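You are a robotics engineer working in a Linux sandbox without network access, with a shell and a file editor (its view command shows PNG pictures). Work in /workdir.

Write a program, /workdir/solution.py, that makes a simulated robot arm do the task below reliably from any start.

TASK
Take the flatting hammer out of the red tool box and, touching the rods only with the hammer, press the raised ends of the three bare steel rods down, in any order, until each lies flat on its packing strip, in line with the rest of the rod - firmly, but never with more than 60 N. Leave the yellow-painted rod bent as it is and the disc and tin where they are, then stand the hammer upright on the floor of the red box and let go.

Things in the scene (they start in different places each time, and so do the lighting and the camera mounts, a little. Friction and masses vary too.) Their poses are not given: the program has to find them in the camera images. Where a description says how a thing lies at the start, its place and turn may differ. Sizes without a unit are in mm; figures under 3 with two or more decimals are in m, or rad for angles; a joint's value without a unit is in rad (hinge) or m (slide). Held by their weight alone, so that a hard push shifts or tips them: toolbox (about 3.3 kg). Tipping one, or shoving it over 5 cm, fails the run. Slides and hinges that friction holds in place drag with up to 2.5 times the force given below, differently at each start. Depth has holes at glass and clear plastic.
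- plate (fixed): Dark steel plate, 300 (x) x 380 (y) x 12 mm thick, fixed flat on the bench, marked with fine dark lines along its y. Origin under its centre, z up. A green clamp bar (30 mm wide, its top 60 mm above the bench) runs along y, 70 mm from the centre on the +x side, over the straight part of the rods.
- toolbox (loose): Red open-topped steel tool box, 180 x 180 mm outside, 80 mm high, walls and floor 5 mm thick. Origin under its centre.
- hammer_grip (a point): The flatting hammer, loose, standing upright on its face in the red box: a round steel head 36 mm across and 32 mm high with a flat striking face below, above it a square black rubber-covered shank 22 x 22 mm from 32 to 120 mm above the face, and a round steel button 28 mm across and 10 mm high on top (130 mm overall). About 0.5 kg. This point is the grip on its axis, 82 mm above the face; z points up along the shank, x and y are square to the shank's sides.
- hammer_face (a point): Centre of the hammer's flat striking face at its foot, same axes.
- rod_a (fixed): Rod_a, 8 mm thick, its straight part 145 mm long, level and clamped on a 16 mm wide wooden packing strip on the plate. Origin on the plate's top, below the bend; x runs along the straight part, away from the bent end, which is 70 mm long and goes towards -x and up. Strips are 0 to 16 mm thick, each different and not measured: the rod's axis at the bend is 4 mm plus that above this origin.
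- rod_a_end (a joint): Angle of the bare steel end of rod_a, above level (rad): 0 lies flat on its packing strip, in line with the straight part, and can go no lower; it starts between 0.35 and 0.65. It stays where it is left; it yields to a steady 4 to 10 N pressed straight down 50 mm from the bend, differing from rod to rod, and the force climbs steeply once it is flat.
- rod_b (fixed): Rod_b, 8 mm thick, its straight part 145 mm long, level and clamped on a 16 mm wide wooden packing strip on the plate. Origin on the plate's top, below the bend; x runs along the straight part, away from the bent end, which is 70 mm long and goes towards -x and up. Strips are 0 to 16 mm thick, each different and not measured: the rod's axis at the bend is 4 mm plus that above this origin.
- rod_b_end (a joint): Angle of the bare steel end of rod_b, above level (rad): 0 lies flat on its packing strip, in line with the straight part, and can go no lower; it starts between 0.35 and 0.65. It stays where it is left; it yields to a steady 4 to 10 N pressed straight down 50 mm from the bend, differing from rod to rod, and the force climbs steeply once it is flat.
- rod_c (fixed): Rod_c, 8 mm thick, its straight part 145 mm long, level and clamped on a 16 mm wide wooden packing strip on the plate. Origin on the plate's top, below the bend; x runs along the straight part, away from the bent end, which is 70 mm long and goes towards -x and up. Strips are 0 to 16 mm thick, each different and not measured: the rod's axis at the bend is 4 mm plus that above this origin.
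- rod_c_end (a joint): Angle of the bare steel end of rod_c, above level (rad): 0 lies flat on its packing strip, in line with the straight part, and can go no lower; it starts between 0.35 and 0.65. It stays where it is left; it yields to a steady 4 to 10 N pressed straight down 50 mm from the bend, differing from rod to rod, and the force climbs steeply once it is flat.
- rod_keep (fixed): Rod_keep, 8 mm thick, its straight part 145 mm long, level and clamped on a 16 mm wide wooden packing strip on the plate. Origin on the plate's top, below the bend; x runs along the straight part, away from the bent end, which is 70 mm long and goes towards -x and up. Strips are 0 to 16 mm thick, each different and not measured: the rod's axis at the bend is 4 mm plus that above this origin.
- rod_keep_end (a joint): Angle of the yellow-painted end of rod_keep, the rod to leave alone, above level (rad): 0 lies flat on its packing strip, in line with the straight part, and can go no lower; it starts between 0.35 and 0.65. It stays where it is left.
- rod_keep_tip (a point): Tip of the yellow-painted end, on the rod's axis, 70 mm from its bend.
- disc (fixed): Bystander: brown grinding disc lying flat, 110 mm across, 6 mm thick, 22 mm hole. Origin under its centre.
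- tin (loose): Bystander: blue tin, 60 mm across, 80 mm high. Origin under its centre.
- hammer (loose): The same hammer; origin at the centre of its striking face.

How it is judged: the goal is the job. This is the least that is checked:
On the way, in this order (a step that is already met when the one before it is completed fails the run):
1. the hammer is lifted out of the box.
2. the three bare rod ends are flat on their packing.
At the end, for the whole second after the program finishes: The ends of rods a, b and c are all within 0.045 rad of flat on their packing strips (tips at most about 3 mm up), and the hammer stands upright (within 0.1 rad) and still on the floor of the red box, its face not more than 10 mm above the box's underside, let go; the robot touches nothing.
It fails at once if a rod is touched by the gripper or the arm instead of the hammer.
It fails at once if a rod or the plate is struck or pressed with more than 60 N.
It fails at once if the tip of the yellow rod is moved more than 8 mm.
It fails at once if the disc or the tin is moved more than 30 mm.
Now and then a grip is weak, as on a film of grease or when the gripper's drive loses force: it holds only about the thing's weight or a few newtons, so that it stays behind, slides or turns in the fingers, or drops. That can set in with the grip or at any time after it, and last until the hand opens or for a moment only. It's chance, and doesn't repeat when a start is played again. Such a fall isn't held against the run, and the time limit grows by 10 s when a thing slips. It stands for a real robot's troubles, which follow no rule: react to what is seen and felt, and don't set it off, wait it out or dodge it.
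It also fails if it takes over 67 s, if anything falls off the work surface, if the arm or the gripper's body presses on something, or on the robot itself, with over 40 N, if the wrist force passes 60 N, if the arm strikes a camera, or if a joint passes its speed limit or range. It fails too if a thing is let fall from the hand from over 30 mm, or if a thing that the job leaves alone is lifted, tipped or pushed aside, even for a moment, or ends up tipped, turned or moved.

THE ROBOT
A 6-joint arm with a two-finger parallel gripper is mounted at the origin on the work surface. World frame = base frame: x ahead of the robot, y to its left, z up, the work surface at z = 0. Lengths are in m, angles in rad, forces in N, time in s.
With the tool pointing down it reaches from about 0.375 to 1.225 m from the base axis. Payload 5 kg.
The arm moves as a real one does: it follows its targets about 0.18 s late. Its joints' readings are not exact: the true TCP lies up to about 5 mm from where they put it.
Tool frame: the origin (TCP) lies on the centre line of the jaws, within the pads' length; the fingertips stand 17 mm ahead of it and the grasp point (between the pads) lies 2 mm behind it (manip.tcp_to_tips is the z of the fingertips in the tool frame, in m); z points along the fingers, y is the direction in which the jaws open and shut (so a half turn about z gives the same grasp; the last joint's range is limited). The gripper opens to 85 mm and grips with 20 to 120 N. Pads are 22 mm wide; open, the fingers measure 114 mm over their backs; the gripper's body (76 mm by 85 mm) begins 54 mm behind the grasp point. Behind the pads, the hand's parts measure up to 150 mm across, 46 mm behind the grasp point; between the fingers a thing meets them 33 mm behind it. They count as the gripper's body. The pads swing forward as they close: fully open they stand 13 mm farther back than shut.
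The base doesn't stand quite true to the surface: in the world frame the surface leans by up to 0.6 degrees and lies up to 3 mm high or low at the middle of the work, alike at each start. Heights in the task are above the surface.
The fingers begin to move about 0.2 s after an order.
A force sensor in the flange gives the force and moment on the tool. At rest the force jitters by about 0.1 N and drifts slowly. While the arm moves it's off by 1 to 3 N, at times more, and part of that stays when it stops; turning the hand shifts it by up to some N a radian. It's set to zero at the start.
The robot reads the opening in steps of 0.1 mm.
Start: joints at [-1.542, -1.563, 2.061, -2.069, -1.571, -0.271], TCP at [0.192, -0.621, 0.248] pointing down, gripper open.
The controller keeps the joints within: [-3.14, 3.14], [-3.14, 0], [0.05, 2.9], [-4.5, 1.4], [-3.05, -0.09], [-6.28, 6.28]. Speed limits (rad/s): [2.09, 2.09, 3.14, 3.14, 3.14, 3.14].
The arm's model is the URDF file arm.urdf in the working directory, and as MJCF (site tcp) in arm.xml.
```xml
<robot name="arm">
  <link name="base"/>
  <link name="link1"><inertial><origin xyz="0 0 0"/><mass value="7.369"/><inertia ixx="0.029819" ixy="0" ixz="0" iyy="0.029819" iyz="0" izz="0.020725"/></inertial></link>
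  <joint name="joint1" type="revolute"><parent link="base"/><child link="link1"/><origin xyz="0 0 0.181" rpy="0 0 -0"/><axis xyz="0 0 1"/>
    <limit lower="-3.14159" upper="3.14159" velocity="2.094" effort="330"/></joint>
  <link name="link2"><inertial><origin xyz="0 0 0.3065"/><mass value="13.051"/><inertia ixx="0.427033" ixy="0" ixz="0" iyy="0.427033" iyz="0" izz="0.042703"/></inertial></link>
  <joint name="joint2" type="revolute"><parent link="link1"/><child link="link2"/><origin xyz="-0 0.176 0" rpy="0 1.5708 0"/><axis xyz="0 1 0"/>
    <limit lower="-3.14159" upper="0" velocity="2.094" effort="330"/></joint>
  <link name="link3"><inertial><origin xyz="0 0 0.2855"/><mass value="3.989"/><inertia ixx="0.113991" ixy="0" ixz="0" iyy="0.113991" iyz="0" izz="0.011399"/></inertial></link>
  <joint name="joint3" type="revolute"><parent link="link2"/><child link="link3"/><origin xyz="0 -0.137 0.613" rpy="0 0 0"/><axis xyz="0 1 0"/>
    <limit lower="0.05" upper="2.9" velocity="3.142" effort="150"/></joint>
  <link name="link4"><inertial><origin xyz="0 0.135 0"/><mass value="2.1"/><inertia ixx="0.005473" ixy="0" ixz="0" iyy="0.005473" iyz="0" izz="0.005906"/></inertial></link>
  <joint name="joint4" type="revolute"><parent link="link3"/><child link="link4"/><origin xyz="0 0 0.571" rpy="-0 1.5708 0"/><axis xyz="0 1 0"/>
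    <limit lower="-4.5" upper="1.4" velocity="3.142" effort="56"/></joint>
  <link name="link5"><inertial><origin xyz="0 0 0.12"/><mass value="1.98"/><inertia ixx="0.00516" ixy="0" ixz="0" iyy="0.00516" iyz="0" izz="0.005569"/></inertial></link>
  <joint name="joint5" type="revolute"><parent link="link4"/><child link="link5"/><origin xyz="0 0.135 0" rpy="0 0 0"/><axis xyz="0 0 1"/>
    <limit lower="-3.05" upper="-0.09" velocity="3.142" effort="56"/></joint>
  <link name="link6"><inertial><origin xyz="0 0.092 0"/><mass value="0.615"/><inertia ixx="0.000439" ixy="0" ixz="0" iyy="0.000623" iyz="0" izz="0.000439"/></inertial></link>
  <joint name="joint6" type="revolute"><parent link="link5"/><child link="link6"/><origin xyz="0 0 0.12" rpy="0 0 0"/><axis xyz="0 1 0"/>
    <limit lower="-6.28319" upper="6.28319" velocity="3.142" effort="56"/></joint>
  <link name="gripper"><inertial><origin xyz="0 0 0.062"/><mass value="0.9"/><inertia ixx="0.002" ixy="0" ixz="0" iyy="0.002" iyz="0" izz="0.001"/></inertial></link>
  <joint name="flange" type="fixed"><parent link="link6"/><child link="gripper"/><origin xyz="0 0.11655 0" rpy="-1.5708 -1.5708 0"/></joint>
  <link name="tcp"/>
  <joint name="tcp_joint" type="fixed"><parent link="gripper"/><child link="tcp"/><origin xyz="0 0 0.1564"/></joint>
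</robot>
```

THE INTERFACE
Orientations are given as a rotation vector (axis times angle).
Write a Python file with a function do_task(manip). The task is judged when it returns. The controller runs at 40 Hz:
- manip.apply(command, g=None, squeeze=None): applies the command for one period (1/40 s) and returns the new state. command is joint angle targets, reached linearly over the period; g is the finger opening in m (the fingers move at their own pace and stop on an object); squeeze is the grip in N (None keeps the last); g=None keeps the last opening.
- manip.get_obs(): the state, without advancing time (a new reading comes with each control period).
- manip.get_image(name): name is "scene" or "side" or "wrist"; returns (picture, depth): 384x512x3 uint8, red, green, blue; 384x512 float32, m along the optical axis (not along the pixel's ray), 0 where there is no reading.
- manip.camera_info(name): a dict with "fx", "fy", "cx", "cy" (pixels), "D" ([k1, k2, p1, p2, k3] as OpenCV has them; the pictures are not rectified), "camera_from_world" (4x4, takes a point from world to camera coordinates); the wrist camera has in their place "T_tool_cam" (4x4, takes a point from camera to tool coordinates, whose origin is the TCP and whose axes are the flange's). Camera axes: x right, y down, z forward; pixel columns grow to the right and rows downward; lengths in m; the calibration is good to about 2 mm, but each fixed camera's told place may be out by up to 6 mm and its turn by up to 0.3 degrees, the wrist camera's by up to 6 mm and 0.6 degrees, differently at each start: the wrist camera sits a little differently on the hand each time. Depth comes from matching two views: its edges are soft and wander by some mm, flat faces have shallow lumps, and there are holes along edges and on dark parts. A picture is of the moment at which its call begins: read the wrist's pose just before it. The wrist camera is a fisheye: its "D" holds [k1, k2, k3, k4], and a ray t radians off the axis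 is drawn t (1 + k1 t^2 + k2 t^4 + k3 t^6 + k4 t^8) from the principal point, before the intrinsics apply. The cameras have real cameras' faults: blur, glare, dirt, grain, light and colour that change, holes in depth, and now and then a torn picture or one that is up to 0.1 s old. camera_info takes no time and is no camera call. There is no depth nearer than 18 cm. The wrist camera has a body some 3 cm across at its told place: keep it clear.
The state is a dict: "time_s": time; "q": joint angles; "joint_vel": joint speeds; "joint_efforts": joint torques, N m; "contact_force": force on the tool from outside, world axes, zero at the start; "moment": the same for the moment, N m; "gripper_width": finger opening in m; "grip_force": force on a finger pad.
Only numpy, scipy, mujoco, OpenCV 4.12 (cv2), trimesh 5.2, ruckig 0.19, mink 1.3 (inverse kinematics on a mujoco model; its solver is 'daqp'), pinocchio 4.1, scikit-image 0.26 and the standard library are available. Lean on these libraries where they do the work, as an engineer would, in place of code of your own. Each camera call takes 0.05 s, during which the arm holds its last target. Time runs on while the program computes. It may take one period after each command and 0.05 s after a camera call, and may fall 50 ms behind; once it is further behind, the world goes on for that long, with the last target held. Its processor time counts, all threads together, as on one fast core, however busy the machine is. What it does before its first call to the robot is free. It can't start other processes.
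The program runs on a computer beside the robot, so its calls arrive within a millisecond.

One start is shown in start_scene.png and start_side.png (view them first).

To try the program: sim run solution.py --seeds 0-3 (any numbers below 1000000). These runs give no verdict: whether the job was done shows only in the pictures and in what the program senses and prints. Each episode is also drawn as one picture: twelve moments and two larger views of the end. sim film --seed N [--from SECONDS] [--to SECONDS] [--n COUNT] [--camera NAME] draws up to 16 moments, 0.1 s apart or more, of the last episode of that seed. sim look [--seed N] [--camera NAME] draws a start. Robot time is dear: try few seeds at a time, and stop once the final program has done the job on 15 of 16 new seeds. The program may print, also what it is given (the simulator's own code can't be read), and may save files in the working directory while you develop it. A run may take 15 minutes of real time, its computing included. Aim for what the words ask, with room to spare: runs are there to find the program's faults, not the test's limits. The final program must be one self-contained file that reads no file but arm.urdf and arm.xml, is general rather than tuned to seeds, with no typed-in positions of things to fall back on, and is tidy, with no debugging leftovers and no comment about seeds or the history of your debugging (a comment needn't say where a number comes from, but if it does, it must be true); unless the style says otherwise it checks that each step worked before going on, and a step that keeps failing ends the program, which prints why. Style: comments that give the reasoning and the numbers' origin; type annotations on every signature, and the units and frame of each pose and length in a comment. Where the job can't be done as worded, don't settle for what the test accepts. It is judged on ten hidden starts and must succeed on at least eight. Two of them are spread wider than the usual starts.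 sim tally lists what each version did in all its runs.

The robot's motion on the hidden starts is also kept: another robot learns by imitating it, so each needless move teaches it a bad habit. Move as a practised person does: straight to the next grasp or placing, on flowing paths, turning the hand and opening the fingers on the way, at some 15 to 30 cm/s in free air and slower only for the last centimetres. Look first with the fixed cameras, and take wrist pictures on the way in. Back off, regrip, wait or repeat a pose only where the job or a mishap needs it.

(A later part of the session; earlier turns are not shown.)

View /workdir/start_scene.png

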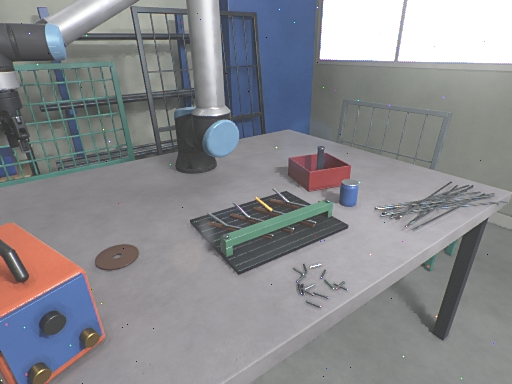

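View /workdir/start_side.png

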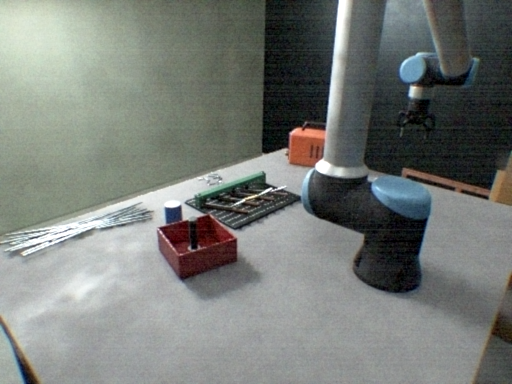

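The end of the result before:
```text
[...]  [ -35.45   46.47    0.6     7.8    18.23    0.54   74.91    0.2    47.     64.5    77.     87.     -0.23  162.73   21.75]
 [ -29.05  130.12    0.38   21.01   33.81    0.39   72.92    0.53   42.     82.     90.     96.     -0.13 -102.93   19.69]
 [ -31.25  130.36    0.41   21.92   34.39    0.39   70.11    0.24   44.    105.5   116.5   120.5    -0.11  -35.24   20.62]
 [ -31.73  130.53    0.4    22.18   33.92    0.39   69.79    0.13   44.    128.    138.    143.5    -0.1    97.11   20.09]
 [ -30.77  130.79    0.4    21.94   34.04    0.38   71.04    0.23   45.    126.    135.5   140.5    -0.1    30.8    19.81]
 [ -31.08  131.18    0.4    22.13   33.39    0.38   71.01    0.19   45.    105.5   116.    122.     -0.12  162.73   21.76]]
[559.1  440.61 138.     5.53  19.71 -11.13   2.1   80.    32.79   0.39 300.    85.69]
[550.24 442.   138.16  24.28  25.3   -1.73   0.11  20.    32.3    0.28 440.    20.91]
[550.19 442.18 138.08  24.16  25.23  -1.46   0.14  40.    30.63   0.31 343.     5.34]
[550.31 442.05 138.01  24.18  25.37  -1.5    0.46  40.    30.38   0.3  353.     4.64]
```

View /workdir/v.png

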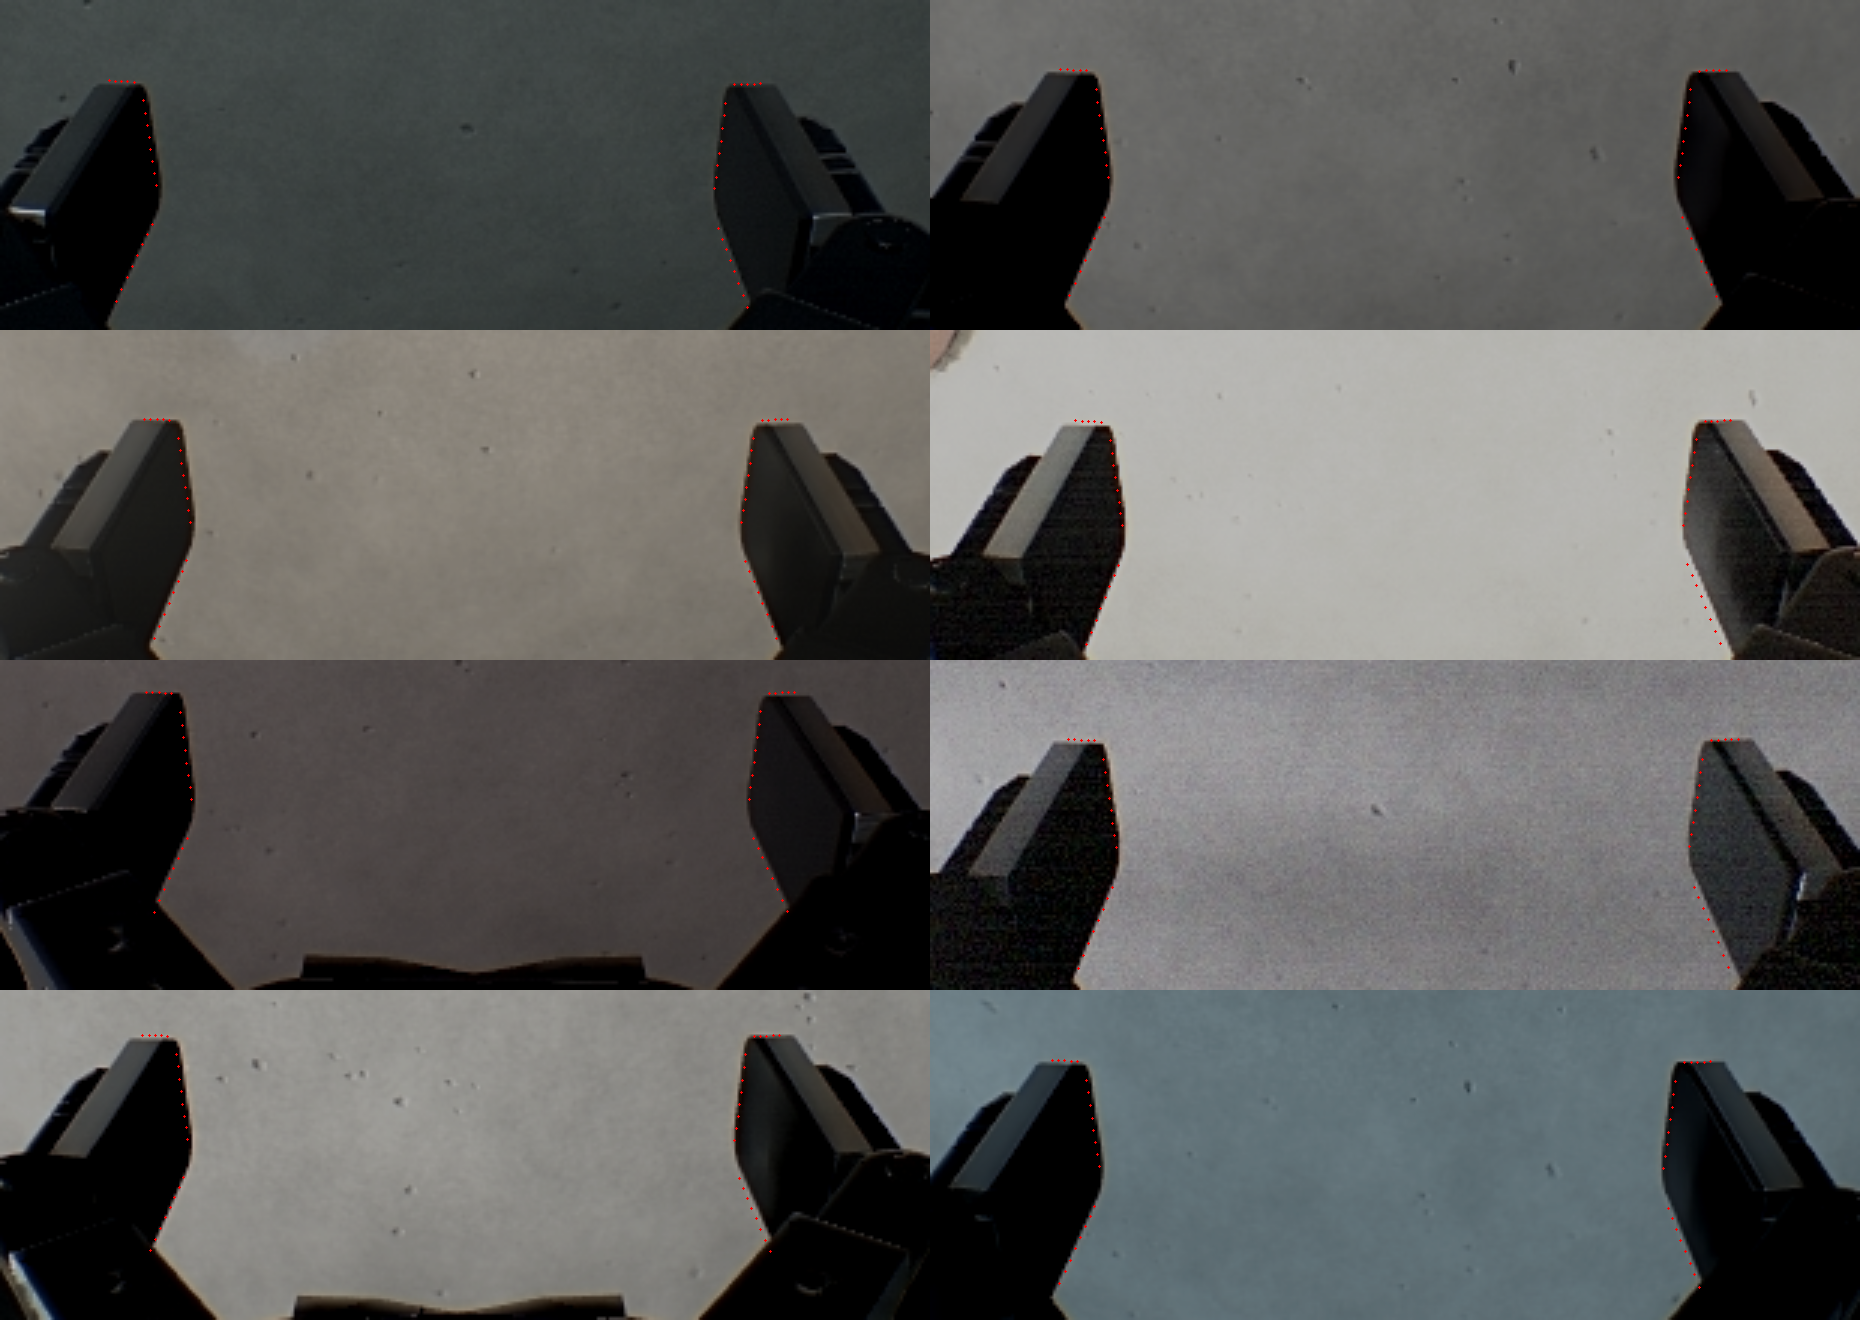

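```bash
cd /workdir; (cat core0.py; sed -e '1d' -e '/^if __name__/,$d' perc0.py) > cap2.py; cat >> cap2.py <<'E'
def do_task(manip):
    info={n:manip.camera_info(n) for n in('scene','side','wrist')}
    cams={n:Cam(info[n]) for n in info};A=Arm(manip);cam=cams['wrist']
    pics={n:manip.get_image(n) for n in info};c=coarse(cams,pics);b=calib(cam,pics['wrist'][0],.0854)[0];cam.T[:3,3]+=b
    x=np.array([np.cos(c['yaw']),np.sin(c['yaw'])]);y=np.array([-x[1],x[0]]);marks={}
    def wait(e=.3):
        while A.t<A.end()+e:A.step()
    def now():
        A.base=A.at(A.t);A.moves=[]
    A.add([*(c['plate']-.085*x-.13*y),.18,c['yaw'],0]);A.add([*(c['plate']-.085*x+.13*y),.18,c['yaw'],0],v=.22,overlap=.45)
    A.add([*c['ham'],.2,c['yaw']+.3,0],overlap=.42)
    shots=[];last=1.;R=None
    while A.t<A.end()+.4:
        if A.t>last+.19 and R is None and (A.at(A.t)[:2]-c['plate'])@y>0.03: shots.append(A.shot());R=rods(cam,shots[-1],c)
        else: A.step()
    shots.append(A.shot());h=hammer(cam,shots[-1],c['ham']);print(b,h)
    hx,hy,top=h[:3]/1000;yaw=c['yaw']+(np.radians(h[8])-c['yaw']+np.pi/4)%(np.pi/2)-np.pi/4
    A.g=.055;A.add([hx,hy,.17,yaw,0]);A.add([hx,hy,top-.038,yaw,0],v=.15);wait();shots.append(A.shot())
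    A.g=.0255;A.sq=20
    for _ in range(40):A.step()
    try:
        for name,dz in(('up',.012),('down',-.03)):
            f0=A.obs['contact_force'][2];marks[name]=len(A.log);A.add([hx,hy,top-.038+dz,yaw,0],v=.006)
            while A.t<A.end() and abs(A.obs['contact_force'][2]-f0)<3.5:A.step()
            print(name,'tcp below top',top-A.log[-1][1][2,3],A.obs['contact_force'],A.obs['gripper_width']);now();A.add([hx,hy,top-.038,yaw,0],v=.05);wait()
        marks['close']=len(A.log);A.g=0.;A.sq=100
        for _ in range(30):A.step()
        print(A.obs);marks['lift']=len(A.log);L=.13-.038
        A.add([hx,hy,.21,yaw,0]);wait(0);shots.append(A.shot())
        r=min(R,key=lambda r:r[12]);print(r)
        bend=c['plate']+x*r[0]/1000+y*r[1]/1000;u=np.array([np.cos(r[2]+c['yaw']),np.sin(r[2]+c['yaw'])]);z=r[4]/1000;an=r[5]
        P=lambda a,dz=0:[*(bend-u*(.07*np.cos(a)-.006)),z+.07*np.sin(a)+L+dz,yaw,0]
        p=P(an);p[2]=.21;A.add(p);A.add(P(an,.012),overlap=.3);wait();shots.append(A.shot());f0=A.obs['contact_force'][2];marks['press']=len(A.log)
        A.add(P(an*.55),v=.04,overlap=.1);A.add(P(.08),v=.04,overlap=.13);A.add(P(0,-.008),v=.003,overlap=.08)
        while A.t<A.end() and A.obs['contact_force'][2]-f0<20:A.step()
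        now();marks['hold']=len(A.log);print('z',A.log[-1][1][2,3]-L-z)
        for _ in range(20):A.step()
        marks['rise']=len(A.log);A.add(P(0,.06));wait();shots.append(A.shot())
        A.add([*(c['plate']-.085*x),.2,yaw,0]);wait();shots.append(A.shot())
    finally:
        pickle.dump(dict(info=info,pics=pics,c=c,shots=shots,log=A.log,marks=marks),open('data/exp_%.5f.pkl'%info['scene']['camera_from_world'][0,0],'wb'))
E
sim run cap2.py --seeds 1-2 | cut -c1-300
cat > t5.py <<'E'
import pickle,glob,numpy as np,cv2
np.set_printoptions(precision=2,suppress=True,linewidth=200);rows=[]
for f in sorted(glob.glob('data/exp*')):
    d=pickle.load(open(f,'rb'));m=d['marks'];print(m)
    for i in list(range(m['close'],m['lift']+30,3))+list(range(m['press'],m['rise']+12,2)):
        p,T,o=d['log'][i];print(i,np.r_[p[2]*1000,T[2,3]*1000],o['contact_force'],o['moment'],round(o['gripper_width']*1000,1),round(o['grip_force'],1))
    S=d['shots'][-5:];rows.append(np.hstack([s['im'][...,::-1] for s in S]));rows.append(np.hstack([cv2.applyColorMap(np.clip((s['dep']-.17)/.17*255,0,255).astype(np.uint8),cv2.COLORMAP_TURBO) for s in S]))
cv2.imwrite('v.png',cv2.resize(np.vstack(rows),None,fx=.78,fy=.78))
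E
python t5.py
```

View /workdir/v.png

```text
seed 1: ran (30.55 s, 0.05 s of it while the program computed)
  peaks (forces smoothed over 0.04 s; joint_speed as a share of its limit): {'wrist_N': 20.28, 'joint_speed': 0.44}
  printed:
    [0.003  0.0045 0.0037] [ 5.50190799e+02  4.42019931e+02  1.38025165e+02  2.43549210e+01
      2.54531817e+01 -1.37576432e+00  4.71833113e-01  3.50000000e+01
      3.04310502e+01  2.87570206e-01  3.56000000e+02  4.57405040e+00]
    up tcp below top 0.02676225816895611 [ 1.47573956  1.07171233 -0.42200011] 0.025568
    down tcp below top 0.06330938155507054 [-0.50632924  0.37282815  5.67571125] 0.025568
    {'time_s': 18.35, 'q': array([ 0.42770905, -1.31182144,  2.08909365, -2.34841092, -1.57077874,
            1.4673705 ]), 'joint_vel': array([-0.00146733, -0.0004347 , -0.00190277, -0.00057726, -0.00055631,
            0.00056341]), 'joint_efforts': array([ -0.53367719, -58.0450108 , -33.5681965 ,  -3.89838129,
            -0.08838286,   0.07044891]), 'contact_force': array([0.94750193, 1.03940756, 1.83721353]), 'moment': array([0.03187588, 0.05644733, 0.02457331]), 'grip_force': 97.47890710830688, 'gripper_width': 0.020672}
    [ -44.58696783 -107.52983226    0.46134042   17.33983791   27.22749672
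        0.50425519   74.15571065    0.15150512   49.           85.
      100.          119.           -0.26356589]
    z 0.0006165062715277475
seed 2: ran (32.1 s, 0.05 s of it while the program computed)
  peaks (forces smoothed over 0.04 s; joint_speed as a share of its limit): {'wrist_N': 11.65, 'joint_speed': 0.41}
  printed:
    [ 0.0049 -0.0004  0.0026] [ 5.30202958e+02  3.81861642e+02  1.36814833e+02  2.44660091e+01
      2.55897745e+01 -1.11227312e+00 -4.22533565e-01  6.50000000e+01
      6.03584262e+01  1.89409205e-01  4.23000000e+02  6.10416020e+00]
    up tcp below top 0.0267605503533746 [ 0.31169847  0.94684429 -0.46001494] 0.025568
    down tcp below top 0.0626532473426491 [-1.54707643  0.65307856  7.01317935] 0.025568
    {'time_s': 17.625, 'q': array([ 0.3546164 , -1.38374881,  2.18861771, -2.37571884, -1.5707629 ,
            0.87196503]), 'joint_vel': array([ 0.00046233,  0.00047013, -0.00047262,  0.00101384,  0.00191782,
           -0.0010276 ]), 'joint_efforts': array([-2.50642892e-01, -5.18951914e+01, -3.35882204e+01, -4.03011764e+00,
           -1.35155994e-01,  4.70874465e-02]), 'contact_force': array([ 0.16501756,  1.03516763, -1.10575579]), 'moment': array([ 0.12975376, -0.11487802, -0.01810261]), 'grip_force': 12.494491785764694, 'gripper_width': 0.021896}
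    [-4.04852529e+01 -1.10397612e+02  3.79916952e-01  1.38508000e+01
      2.40131523e+01  6.13712971e-01  7.44256746e+01  1.85879697e-01
      4.50000000e+01  1.86000000e+02  1.86000000e+02  1.86000000e+02
      0.00000000e+00]
    z -0.00757814804222301
seed 1 drawn, picture: /workdir/pics/film_18_1.png
seed 2 drawn, picture: /workdir/pics/film_18_2.png
2 run
{'up': 336, 'down': 448, 'close': 661, 'lift': 691, 'press': 858, 'hold': 1094, 'rise': 1114}
661 [98.81 98.7 ] [-0.01  0.7  -0.15] [ 0.01  0.   -0.01] 25.6 0.0
664 [98.81 98.76] [ 0.14  0.65 -0.42] [ 0.01  0.   -0.  ] 25.6 0.0
667 [98.81 98.79] [ 0.01  0.68 -0.49] [ 0.01  0.01 -0.01] 25.6 0.0
670 [98.81 98.87] [-1.79 -0.44  8.07] [-0.38  0.7  -0.  ] 20.8 97.9
673 [98.81 99.  ] [-0.17  0.68  1.96] [ 0.05  0.03 -0.01] 20.7 97.5
676 [98.81 99.  ] [-0.46  0.63  1.69] [ 0.06  0.01 -0.01] 20.7 97.5
679 [98.81 98.98] [-0.24  0.63  2.19] [-0.09  0.05 -0.01] 20.7 97.7
682 [98.81 98.83] [-0.13  1.04 -1.24] [ 0.16 -0.15 -0.01] 21.8 17.6
685 [98.81 98.82] [ 0.48  1.08 -1.2 ] [ 0.14 -0.12 -0.01] 21.8 12.7
688 [98.81 98.82] [ 0.2   1.2  -1.22] [ 0.13 -0.11 -0.02] 21.9 12.5
691 [98.83 98.82] [ 0.46  0.89 -1.06] [ 0.13 -0.11 -0.01] 21.9 12.5
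694 [99.88 98.83] [ 0.03  1.27 -1.57] [ 0.18 -0.15 -0.01] 21.9 12.5
697 [104.4   99.12] [ 0.31  1.26 -1.98] [ 0.27 -0.17 -0.01] 21.9 12.5
700 [113.4  100.91] [ 0.51  1.88 -2.45] [ 0.28 -0.17 -0.01] 21.9 12.5
703 [126.9  105.51] [ 0.17  1.5  -2.45] [ 0.29 -0.16 -0.01] 21.9 12.5
706 [144.25 113.82] [-0.08  0.68 -1.7 ] [ 0.22 -0.12 -0.01] 21.8 11.0
709 [163.07 126.06] [ 0.2   1.62 -2.59] [-0.01  0.01 -0.01] 21.8 7.3
712 [180.64 141.48] [ 0.94 -0.16 -1.39] [-0.13  0.08 -0.02] 21.6 8.2
715 [194.5  158.42] [0.58 1.53 0.43] [ 0.    0.   -0.01] 12.8 0.0
718 [203.86 174.67] [1.09 1.19 1.07] [ 0.    0.   -0.01] 1.1 0.0
858 [168.31 168.39] [0.1  0.98 0.15] [-0.01  0.01 -0.  ] 0.0 0.0
860 [167.9  168.36] [0.35 0.72 0.52] [-0.01  0.    0.  ] 0.0 0.0
862 [166.53 168.3 ] [0.06 0.49 0.59] [-0.01  0.   -0.  ] 0.0 0.0
864 [164.65 168.02] [0.82 0.61 0.24] [-0. -0. -0.] 0.0 0.0
866 [162.74 167.34] [0.49 1.33 1.08] [-0.01 -0.   -0.01] 0.0 0.0
868 [160.83 166.22] [0.56 1.28 1.1 ] [-0.01  0.   -0.01] 0.0 0.0
870 [158.91 164.79] [0.63 1.15 0.35] [-0.    0.01 -0.01] 0.0 0.0
872 [157.   163.15] [0.07 0.78 1.17] [-0.01  0.01 -0.01] 0.0 0.0
874 [155.08 161.39] [0.24 0.76 0.89] [-0.    0.01 -0.  ] 0.0 0.0
876 [153.17 159.57] [0.68 0.44 0.41] [ 0.    0.02 -0.  ] 0.0 0.0
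878 [151.25 157.71] [-0.21  0.54 -0.09] [-0.    0.   -0.01] 0.0 0.0
880 [149.34 155.83] [-0.09  0.91  0.32] [-0.    0.   -0.01] 0.0 0.0
882 [147.43 153.93] [0.26 1.02 0.08] [-0.01  0.01 -0.02] 0.0 0.0
884 [145.51 152.03] [0.41 0.37 0.18] [-0.    0.01 -0.01] 0.0 0.0
886 [143.6  150.12] [0.28 0.75 0.59] [-0.01  0.01 -0.01] 0.0 0.0
888 [141.69 148.21] [0.48 0.76 0.1 ] [ 0.    0.   -0.01] 0.0 0.0
890 [139.99 146.3 ] [-0.01  1.33  0.69] [-0.01  0.01 -0.01] 0.0 0.0
892 [138.62 144.41] [0.03 0.73 0.56] [-0.01  0.01 -0.01] 0.0 0.0
894 [136.96 142.61] [0.67 1.34 0.02] [-0.01  0.01 -0.01] 0.0 0.0
896 [135.01 140.93] [0.04 1.57 0.11] [-0.01  0.01 -0.01] 0.0 0.0
898 [133.06 139.24] [0.15 1.02 0.23] [-0.01  0.01 -0.01] 0.0 0.0
900 [131.1  137.48] [0.04 1.01 0.42] [-0.01  0.   -0.01] 0.0 0.0
902 [129.14 135.65] [-0.07  1.12  0.81] [-0.01  0.01 -0.  ] 0.0 0.0
904 [127.19 133.76] [-0.02  1.09  0.13] [-0.01  0.01 -0.01] 0.0 0.0
906 [125.23 131.85] [-0.39  0.84  1.07] [-0.01  0.01 -0.01] 0.0 0.0
908 [123.32 129.91] [0.29 1.41 0.03] [-0.01  0.01 -0.01] 0.0 0.0
910 [121.99 127.98] [0.57 1.13 0.47] [-0.    0.01 -0.02] 0.0 0.0
912 [121.51 126.11] [-0.01  1.17 -0.05] [-0.02  0.01 -0.  ] 0.0 0.0
914 [121.35 124.5 ] [ 0.06  1.21 -0.33] [-0.01  0.01 -0.01] 0.0 0.0
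916 [121.2  123.31] [0.12 1.58 0.41] [-0.01  0.01 -0.01] 0.0 0.0
918 [121.05 122.49] [-0.07  0.85  0.34] [-0.01  0.01 -0.01] 0.0 0.0
920 [120.9  121.95] [-0.11  0.84  0.48] [-0.01  0.01 -0.01] 0.0 0.0
922 [120.75 121.57] [-0.25  0.7   0.61] [-0.02  0.01 -0.01] 0.0 0.0
924 [120.6  121.29] [0.21 0.98 0.62] [-0.01  0.01 -0.01] 0.0 0.0
926 [120.45 121.06] [0.2  1.19 0.2 ] [-0.01  0.   -0.02] 0.0 0.0
928 [120.3  120.87] [0.26 1.48 0.59] [-0.01  0.01 -0.01] 0.0 0.0
930 [120.15 120.69] [-0.34  0.87  0.22] [-0.01  0.01 -0.01] 0.0 0.0
932 [120.   120.53] [0.26 1.19 0.61] [-0.01  0.   -0.01] 0.0 0.0
934 [119.85 120.37] [-0.14  0.87  0.46] [-0.01  0.01 -0.01] 0.0 0.0
936 [119.7  120.21] [-0.    0.76  0.92] [-0.01  0.01 -0.01] 0.0 0.0
938 [119.55 120.06] [-0.25  0.98  0.58] [-0.02  0.01 -0.01] 0.0 0.0
940 [119.4  119.91] [-0.01  1.    0.6 ] [-0.01  0.01 -0.01] 0.0 0.0
942 [119.25 119.76] [-0.38  1.34  0.5 ] [-0.02  0.   -0.01] 0.0 0.0
944 [119.1  119.61] [0.31 1.05 0.77] [-0.02  0.01 -0.01] 0.0 0.0
946 [118.95 119.46] [0.72 1.26 0.95] [-0.02  0.01 -0.01] 0.0 0.0
948 [118.8  119.31] [0.8  1.21 0.57] [-0.01  0.01 -0.  ] 0.0 0.0
950 [118.65 119.16] [0.47 1.12 0.82] [-0.01  0.01 -0.  ] 0.0 0.0
952 [118.5  119.01] [0.54 1.13 0.65] [-0.    0.01 -0.  ] 0.0 0.0
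954 [118.35 118.86] [0.13 1.35 0.64] [-0.01  0.01 -0.01] 0.0 0.0
956 [118.2  118.71] [0.61 0.95 0.51] [-0.01  0.01 -0.01] 0.0 0.0
958 [118.05 118.56] [0.1  1.07 0.8 ] [-0.    0.02 -0.01] 0.0 0.0
960 [117.9  118.41] [0.35 0.95 0.62] [-0.01  0.01 -0.  ] 0.0 0.0
962 [117.75 118.26] [0.14 0.88 0.4 ] [-0.01  0.   -0.01] 0.0 0.0
964 [117.6  118.11] [0.51 0.86 0.73] [-0.01  0.01 -0.  ] 0.0 0.0
966 [117.45 117.96] [0.58 1.01 0.85] [-0.01  0.   -0.01] 0.0 0.0
968 [117.3  117.81] [0.4  0.65 0.75] [-0.    0.01  0.  ] 0.0 0.0
970 [117.15 117.66] [0.25 0.93 0.54] [-0.01  0.01  0.01] 0.0 0.0
972 [117.   117.51] [0.31 1.08 0.67] [-0.01  0.   -0.  ] 0.0 0.0
974 [116.85 117.36] [0.03 0.89 0.65] [-0.01  0.01 -0.  ] 0.0 0.0
976 [116.7  117.21] [0.45 0.78 0.91] [-0.01  0.01  0.  ] 0.0 0.0
978 [116.55 117.06] [0.41 0.87 0.72] [-0.    0.02 -0.01] 0.0 0.0
980 [116.4  116.91] [0.36 0.75 0.77] [-0.01  0.   -0.01] 0.0 0.0
982 [116.25 116.76] [0.27 0.94 0.14] [-0.01  0.01  0.  ] 0.0 0.0
984 [116.1  116.61] [0.28 0.86 0.26] [-0.01  0.01 -0.01] 0.0 0.0
986 [115.95 116.46] [0.58 1.32 0.42] [-0.01  0.01 -0.  ] 0.0 0.0
988 [115.8  116.31] [ 0.23  1.   -0.27] [-0.01  0.    0.  ] 0.0 0.0
990 [115.65 116.16] [ 0.04  1.3  -0.06] [-0.01  0.01 -0.01] 0.0 0.0
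992 [115.5  116.01] [0.18 0.96 0.16] [-0.01  0.01 -0.  ] 0.0 0.0
994 [115.35 115.86] [ 0.29  1.15 -0.25] [-0.  0. -0.] 0.0 0.0
996 [115.2  115.71] [ 0.1   1.13 -0.17] [-0.01  0.   -0.01] 0.0 0.0
998 [115.05 115.56] [0.02 1.   0.07] [-0.    0.   -0.01] 0.0 0.0
1000 [114.9  115.41] [-0.52  0.89  0.49] [-0.01 -0.   -0.01] 0.0 0.0
1002 [114.75 115.26] [0.15 1.1  0.67] [-0.01  0.01 -0.01] 0.0 0.0
1004 [114.6  115.11] [0.09 0.78 0.41] [-0.01  0.01 -0.  ] 0.0 0.0
1006 [114.45 114.96] [-0.14  1.13  0.31] [-0.01  0.   -0.01] 0.0 0.0
1008 [114.3  114.81] [0.22 0.86 0.41] [-0.01  0.   -0.  ] 0.0 0.0
1010 [114.15 114.66] [-0.1   1.11  0.19] [-0.01  0.   -0.01] 0.0 0.0
1012 [114.   114.51] [-0.15  0.88  0.32] [-0.    0.01 -0.01] 0.0 0.0
1014 [113.85 114.36] [-0.1   0.99  0.3 ] [-0.01  0.   -0.01] 0.0 0.0
1016 [113.7  114.21] [0.12 0.7  0.53] [-0.01 -0.   -0.01] 0.0 0.0
1018 [113.55 114.06] [0.71 1.01 0.73] [-0.01  0.   -0.01] 0.0 0.0
1020 [113.4  113.91] [0.31 0.56 0.48] [-0.02  0.01 -0.01] 0.0 0.0
1022 [113.25 113.76] [0.5  1.08 0.43] [-0.01  0.02 -0.  ] 0.0 0.0
1024 [113.1  113.61] [0.37 0.74 0.35] [-0.01  0.01 -0.01] 0.0 0.0
1026 [112.95 113.46] [0.36 0.66 0.19] [-0.01  0.01 -0.  ] 0.0 0.0
1028 [112.8  113.31] [0.24 0.62 0.34] [-0.01  0.01  0.  ] 0.0 0.0
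1030 [112.65 113.16] [0.1  0.9  0.62] [-0.01  0.01 -0.01] 0.0 0.0
1032 [112.5  113.01] [0.02 0.82 0.39] [-0.01  0.01 -0.  ] 0.0 0.0
1034 [112.35 112.86] [-0.24  1.03  0.31] [-0.  0. -0.] 0.0 0.0
1036 [112.2  112.71] [-0.04  0.82  0.36] [-0.    0.   -0.01] 0.0 0.0
1038 [112.05 112.56] [-0.17  0.9   0.08] [-0.  0. -0.] 0.0 0.0
1040 [111.9  112.41] [0.37 0.67 0.01] [0.01 0.01 0.  ] 0.0 0.0
1042 [111.75 112.26] [0.11 0.73 0.08] [-0.    0.01 -0.01] 0.0 0.0
1044 [111.6  112.11] [ 0.35  0.58 -0.11] [ 0. -0. -0.] 0.0 0.0
1046 [111.45 111.96] [0.08 0.45 0.26] [-0.    0.01 -0.01] 0.0 0.0
1048 [111.3  111.81] [0.01 0.47 0.12] [-0.    0.   -0.01] 0.0 0.0
1050 [111.15 111.66] [-0.6   0.22 -0.05] [ 0. -0. -0.] 0.0 0.0
1052 [111.   111.51] [-0.03  0.51  0.23] [ 0.    0.01 -0.01] 0.0 0.0
1054 [110.85 111.36] [-0.27  0.5   0.56] [-0.    0.01 -0.  ] 0.0 0.0
1056 [110.7  111.21] [-0.27  0.37  0.43] [-0.    0.   -0.01] 0.0 0.0
1058 [110.55 111.06] [-0.35  0.63  0.49] [-0.01  0.01 -0.01] 0.0 0.0
1060 [110.4  110.91] [-0.55  0.46  0.19] [-0.01  0.   -0.01] 0.0 0.0
1062 [110.25 110.76] [-0.05  0.5   0.08] [-0.    0.   -0.01] 0.0 0.0
1064 [110.1  110.61] [-0.17  0.66  0.13] [-0.01  0.01 -0.01] 0.0 0.0
1066 [109.95 110.46] [-0.18  0.76  0.01] [-0.    0.01 -0.  ] 0.0 0.0
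1068 [109.8  110.31] [0.03 0.76 0.14] [-0.    0.   -0.02] 0.0 0.0
1070 [109.65 110.16] [0.6  0.62 0.02] [-0.01  0.   -0.01] 0.0 0.0
1072 [109.5  110.01] [-0.1   0.69  0.23] [-0.    0.   -0.01] 0.0 0.0
1074 [109.35 109.86] [-0.38  0.67  0.41] [-0.01  0.   -0.01] 0.0 0.0
1076 [109.2  109.71] [-0.54  0.77  0.02] [-0.    0.   -0.01] 0.0 0.0
1078 [109.05 109.56] [-0.21  0.78  0.14] [-0.01  0.01 -0.01] 0.0 0.0
1080 [108.9  109.41] [0.04 0.77 0.17] [-0.01 -0.   -0.01] 0.0 0.0
1082 [108.75 109.26] [-0.05  0.32  0.18] [ 0.  0. -0.] 0.0 0.0
1084 [108.6  109.11] [0.02 0.35 0.28] [-0.01  0.01 -0.  ] 0.0 0.0
1086 [108.45 108.96] [0.03 0.61 0.28] [-0.01 -0.   -0.01] 0.0 0.0
1088 [108.3  108.81] [0.38 0.61 0.65] [-0.01  0.01 -0.01] 0.0 0.0
1090 [108.15 108.66] [-0.06  0.98  0.69] [-0.01  0.   -0.01] 0.0 0.0
1092 [108.02 108.51] [0.11 1.04 0.49] [-0.  0. -0.] 0.0 0.0
1094 [108.01 108.36] [-0.01  1.17  0.41] [-0.01  0.01 -0.01] 0.0 0.0
1096 [108.01 108.24] [0.11 0.8  0.56] [-0.01  0.01 -0.01] 0.0 0.0
1098 [108.01 108.15] [ 0.19  1.01 -0.04] [-0.    0.01 -0.01] 0.0 0.0
1100 [108.01 108.09] [0.35 1.09 0.55] [-0.    0.01 -0.01] 0.0 0.0
1102 [108.01 108.06] [0.23 1.17 0.48] [-0.01  0.01 -0.01] 0.0 0.0
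1104 [108.01 108.04] [0.25 1.27 0.36] [-0.    0.01 -0.01] 0.0 0.0
1106 [108.01 108.03] [0.08 1.28 0.12] [-0.01  0.01 -0.01] 0.0 0.0
1108 [108.01 108.02] [0.4  1.08 0.22] [-0.01  0.02 -0.01] 0.0 0.0
1110 [108.01 108.02] [0.54 1.11 0.5 ] [-0.01  0.01 -0.01] 0.0 0.0
1112 [108.01 108.02] [0.02 0.92 0.28] [-0.01  0.01 -0.01] 0.0 0.0
1114 [108.03 108.01] [0.15 1.01 0.41] [ 0.   -0.   -0.01] 0.0 0.0
1116 [108.46 108.02] [0.36 1.46 0.26] [-0.01  0.01 -0.01] 0.0 0.0
1118 [110.1  108.07] [0.71 1.2  0.17] [-0.01  0.    0.  ] 0.0 0.0
1120 [113.6  108.36] [ 0.87  1.19 -0.2 ] [-0.    0.01 -0.  ] 0.0 0.0
1122 [119.1 109.3] [ 0.32  0.84 -0.45] [-0.    0.   -0.01] 0.0 0.0
1124 [126.53 111.32] [ 0.12  0.91 -0.92] [ 0. -0. -0.] 0.0 0.0
{'up': 360, 'down': 472, 'close': 690, 'lift': 720, 'press': 903, 'hold': 1033, 'rise': 1053}
690 [100.03  99.92] [ 0.76  1.24 -0.1 ] [ 0.01 -0.    0.02] 25.6 0.0
693 [100.03  99.98] [ 1.12  1.28 -0.4 ] [0.02 0.01 0.02] 25.6 0.0
696 [100.03 100.  ] [ 1.    1.24 -0.17] [0.02 0.   0.02] 25.6 0.0
699 [100.03 100.06] [-1.15  0.32  8.73] [-0.28  0.73  0.02] 20.8 98.1
702 [100.03 100.18] [0.48 1.   1.95] [0.03 0.07 0.02] 20.7 97.5
705 [100.03 100.18] [0.75 1.33 2.1 ] [0.03 0.06 0.02] 20.7 97.5
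708 [100.03 100.18] [0.75 1.31 2.18] [0.03 0.06 0.02] 20.7 97.5
711 [100.03 100.18] [0.65 1.12 1.59] [0.03 0.06 0.02] 20.7 97.5
714 [100.03 100.18] [0.59 1.16 1.85] [0.03 0.06 0.03] 20.7 97.5
717 [100.03 100.18] [0.66 1.19 1.78] [0.03 0.07 0.02] 20.7 97.5
720 [100.04 100.18] [0.71 1.03 2.17] [0.03 0.06 0.02] 20.7 97.5
723 [101.09 100.19] [0.53 1.5  1.09] [ 0.09 -0.04  0.02] 20.7 97.5
726 [105.61 100.34] [ 0.99  1.43 -5.19] [ 0.03 -0.02  0.03] 20.7 97.8
729 [114.61 101.75] [ 0.59  1.19 -6.58] [0.02 0.02 0.02] 20.7 97.8
732 [128.11 106.26] [ 1.22  0.39 -6.98] [0.02 0.   0.02] 20.7 97.8
735 [145.42 114.55] [ 0.97  0.9  -5.92] [0.03 0.   0.02] 20.7 97.8
738 [164.12 126.79] [ 1.31  0.84 -6.01] [0.01 0.01 0.02] 20.7 97.8
741 [181.5 142.2] [ 1.21  0.29 -5.1 ] [ 0.03 -0.    0.02] 20.7 97.8
744 [195.12 159.02] [ 0.92  2.02 -4.94] [ 0.02 -0.    0.03] 20.7 97.8
747 [204.24 175.08] [ 0.82  1.56 -4.97] [ 0.03 -0.01  0.02] 20.7 97.9
903 [165.03 164.67] [ 0.93  1.7  -4.83] [ 0.   -0.01  0.03] 20.7 97.8
905 [164.61 164.64] [ 0.91  1.35 -4.51] [ 0.01 -0.01  0.03] 20.7 97.9
907 [163.22 164.57] [ 0.6   1.35 -4.14] [ 0.01 -0.01  0.01] 20.7 97.9
909 [161.31 164.3 ] [ 1.41  1.68 -4.17] [ 0.02 -0.02  0.02] 20.7 97.8
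911 [159.35 163.61] [ 1.17  0.84 -4.2 ] [ 0.01 -0.03  0.03] 20.7 97.8
913 [157.4  162.48] [ 1.18  1.39 -4.21] [ 0.   -0.02  0.02] 20.7 97.9
915 [155.45 161.01] [ 0.58  0.83 -4.39] [ 0.01 -0.02  0.02] 20.7 97.9
917 [153.5  159.34] [ 1.11  0.71 -4.97] [ 0.02 -0.01  0.02] 20.7 97.9
919 [151.55 157.55] [ 0.92  1.7  -4.55] [ 0.01 -0.01  0.03] 20.7 97.8
921 [149.6  155.69] [ 0.65  1.11 -5.02] [ 0.01 -0.01  0.02] 20.7 97.9
923 [147.65 153.8 ] [ 1.04  1.3  -4.37] [ 0.02 -0.    0.03] 20.7 97.9
925 [145.7  152.16] [-0.75  1.37  5.41] [0.16 0.68 0.02] 20.7 99.1
927 [143.75 150.51] [-1.5   0.7   5.23] [-0.09  0.72  0.02] 20.7 99.1
929 [141.8  148.66] [-0.61  1.07  4.59] [-0.12  0.72  0.02] 20.7 99.1
931 [139.92 146.74] [-0.96  0.65  4.57] [-0.12  0.72  0.02] 20.7 99.0
933 [138.43 144.79] [-0.57  0.34  4.32] [-0.11  0.71  0.03] 20.7 99.0
935 [136.94 142.89] [-0.5   0.14  4.24] [-0.13  0.7   0.02] 20.7 99.0
937 [135.06 141.12] [-0.76  0.64  3.93] [-0.1   0.69  0.02] 20.7 99.0
939 [133.1  139.41] [-0.52  1.73  3.79] [-0.08  0.67  0.02] 20.7 99.0
941 [131.13 137.66] [-0.53  1.77  3.83] [-0.09  0.67  0.02] 20.7 99.0
943 [129.16 135.83] [-1.04  0.63  3.3 ] [-0.09  0.66  0.02] 20.7 98.9
945 [127.2  133.94] [-1.34  0.23  3.7 ] [-0.09  0.65  0.01] 20.7 98.9
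947 [125.57 132.02] [-0.97  1.04  3.85] [-0.1   0.66  0.02] 20.7 98.9
949 [124.83 130.1 ] [-0.84  0.69  3.65] [-0.13  0.71  0.02] 20.7 98.9
951 [124.61 128.37] [-0.59  0.58  3.51] [-0.15  0.64  0.02] 20.7 98.8
953 [124.46 127.02] [-0.13  0.37  3.  ] [-0.15  0.57  0.02] 20.7 98.8
955 [124.31 126.08] [-0.52  0.08  3.11] [-0.15  0.54  0.02] 20.7 98.8
957 [124.16 125.44] [-0.25  0.92  2.2 ] [-0.13  0.55  0.02] 20.7 98.8
959 [124.01 125.01] [-0.72  0.79  2.82] [-0.12  0.58  0.02] 20.7 98.8
961 [123.86 124.69] [-0.38  1.06  2.28] [-0.12  0.61  0.02] 20.7 98.8
963 [123.71 124.44] [-0.34  0.91  2.23] [-0.12  0.65  0.02] 20.7 98.8
965 [123.56 124.23] [-0.44  0.95  2.43] [-0.08  0.55  0.02] 20.7 98.8
967 [123.41 124.06] [-0.47  1.31  2.42] [-0.09  0.6   0.02] 20.7 98.8
969 [123.26 123.89] [-0.59  1.24  2.78] [-0.1   0.64  0.03] 20.7 98.8
971 [123.11 123.72] [-0.16  1.3   2.42] [-0.08  0.55  0.02] 20.7 98.8
973 [122.96 123.57] [-0.56  1.19  2.52] [-0.08  0.6   0.02] 20.7 98.8
975 [122.81 123.42] [-0.1   0.53  2.93] [-0.09  0.63  0.02] 20.7 98.8
977 [122.66 123.26] [-0.73  1.02  2.37] [-0.1   0.66  0.02] 20.7 98.8
979 [122.51 123.11] [-0.41  1.    2.66] [-0.08  0.59  0.02] 20.7 98.8
981 [122.36 122.97] [-0.28  0.66  2.75] [-0.07  0.63  0.02] 20.7 98.8
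983 [122.21 122.81] [-0.73  0.75  2.66] [-0.1   0.66  0.03] 20.7 98.8
985 [122.06 122.66] [-0.19  0.92  2.7 ] [-0.06  0.59  0.02] 20.7 98.8
987 [121.91 122.51] [-0.45  0.8   2.94] [-0.08  0.62  0.02] 20.7 98.8
989 [121.76 122.37] [-0.46  0.93  2.98] [-0.09  0.66  0.03] 20.7 98.8
991 [121.61 122.22] [-0.2   1.15  3.09] [-0.07  0.59  0.02] 20.7 98.8
993 [121.46 122.07] [-0.52  1.16  3.11] [-0.07  0.65  0.03] 20.7 98.8
995 [121.31 121.92] [-0.34  0.71  2.85] [-0.06  0.55  0.02] 20.7 98.8
997 [121.16 121.77] [-0.59  1.05  3.25] [-0.06  0.63  0.02] 20.7 98.8
999 [121.01 121.62] [-0.55  0.85  3.17] [-0.07  0.66  0.03] 20.7 98.8
1001 [120.86 121.48] [-0.71  0.81  2.95] [-0.05  0.63  0.03] 20.7 98.8
1003 [120.71 121.34] [-0.45  0.99  2.72] [-0.02  0.58  0.02] 20.7 98.8
1005 [120.56 121.2 ] [-0.75  1.33  3.82] [-0.02  0.67  0.02] 20.7 98.8
1007 [120.41 121.06] [-0.63  1.22  3.7 ] [-0.01  0.65  0.02] 20.7 98.9
1009 [120.26 120.92] [-0.27  1.24  3.95] [0.02 0.59 0.03] 20.7 99.0
1011 [120.11 120.79] [-0.72  1.42  4.27] [0.02 0.69 0.03] 20.7 99.0
1013 [119.96 120.65] [-0.63  1.39  4.61] [0.03 0.62 0.03] 20.7 99.1
1015 [119.81 120.52] [-0.53  1.65  4.71] [0.05 0.71 0.02] 20.7 99.1
1017 [119.66 120.4 ] [-1.71  1.69  6.71] [0.1  0.88 0.03] 20.7 99.2
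1019 [119.52 120.32] [-1.63  2.    8.23] [0.17 0.96 0.04] 20.7 99.4
1021 [119.37 120.25] [-1.86  1.76  9.16] [0.21 1.   0.03] 20.7 99.5
1023 [119.22 120.17] [-1.42  1.66 10.38] [0.24 0.97 0.04] 20.7 99.7
1025 [119.07 120.1 ] [-2.71  1.74 11.56] [0.31 1.23 0.04] 20.7 99.8
1027 [118.92 120.02] [-2.65  1.94 12.5 ] [0.3  1.17 0.04] 20.7 100.0
1029 [118.77 119.95] [-3.43  2.41 14.11] [0.39 1.41 0.04] 20.7 100.0
1031 [118.62 119.87] [-2.74  2.12 14.98] [0.38 1.29 0.04] 20.7 100.3
1033 [118.54 119.81] [-3.72  2.14 16.64] [0.44 1.53 0.04] 20.7 100.3
1035 [118.54 119.73] [-4.04  2.27 18.14] [0.51 1.71 0.05] 20.7 100.5
1037 [118.54 119.69] [-3.33  2.37 18.2 ] [0.44 1.48 0.04] 20.7 100.7
1039 [118.54 119.67] [-4.26  2.07 18.84] [0.47 1.61 0.04] 20.7 100.7
1041 [118.54 119.66] [-4.32  2.45 18.91] [0.5  1.66 0.05] 20.7 100.7
1043 [118.54 119.65] [-4.39  2.11 19.42] [0.51 1.7  0.05] 20.7 100.7
1045 [118.54 119.64] [-4.39  2.42 19.53] [0.53 1.72 0.04] 20.7 100.7
1047 [118.54 119.64] [-4.41  2.25 19.78] [0.53 1.73 0.05] 20.7 100.7
1049 [118.54 119.64] [-4.35  2.36 19.45] [0.53 1.73 0.05] 20.7 100.7
1051 [118.54 119.63] [-4.43  2.25 19.32] [0.53 1.74 0.05] 20.7 100.7
1053 [118.56 119.63] [-4.68  2.1  19.71] [0.53 1.74 0.05] 20.7 100.7
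1055 [118.99 119.63] [-4.3   2.43 19.67] [0.53 1.73 0.05] 20.7 100.7
1057 [120.62 119.67] [-3.73  2.48 17.98] [0.47 1.54 0.04] 20.7 100.7
1059 [124.12 119.84] [-1.32  1.58  9.17] [0.2  0.73 0.03] 20.7 99.7
1061 [129.62 120.35] [ 1.87  0.6  -4.27] [-0.07 -0.18  0.02] 20.7 98.3
1063 [136.95 121.76] [ 0.49  1.61 -6.03] [0.06 0.04 0.02] 20.7 98.0
```

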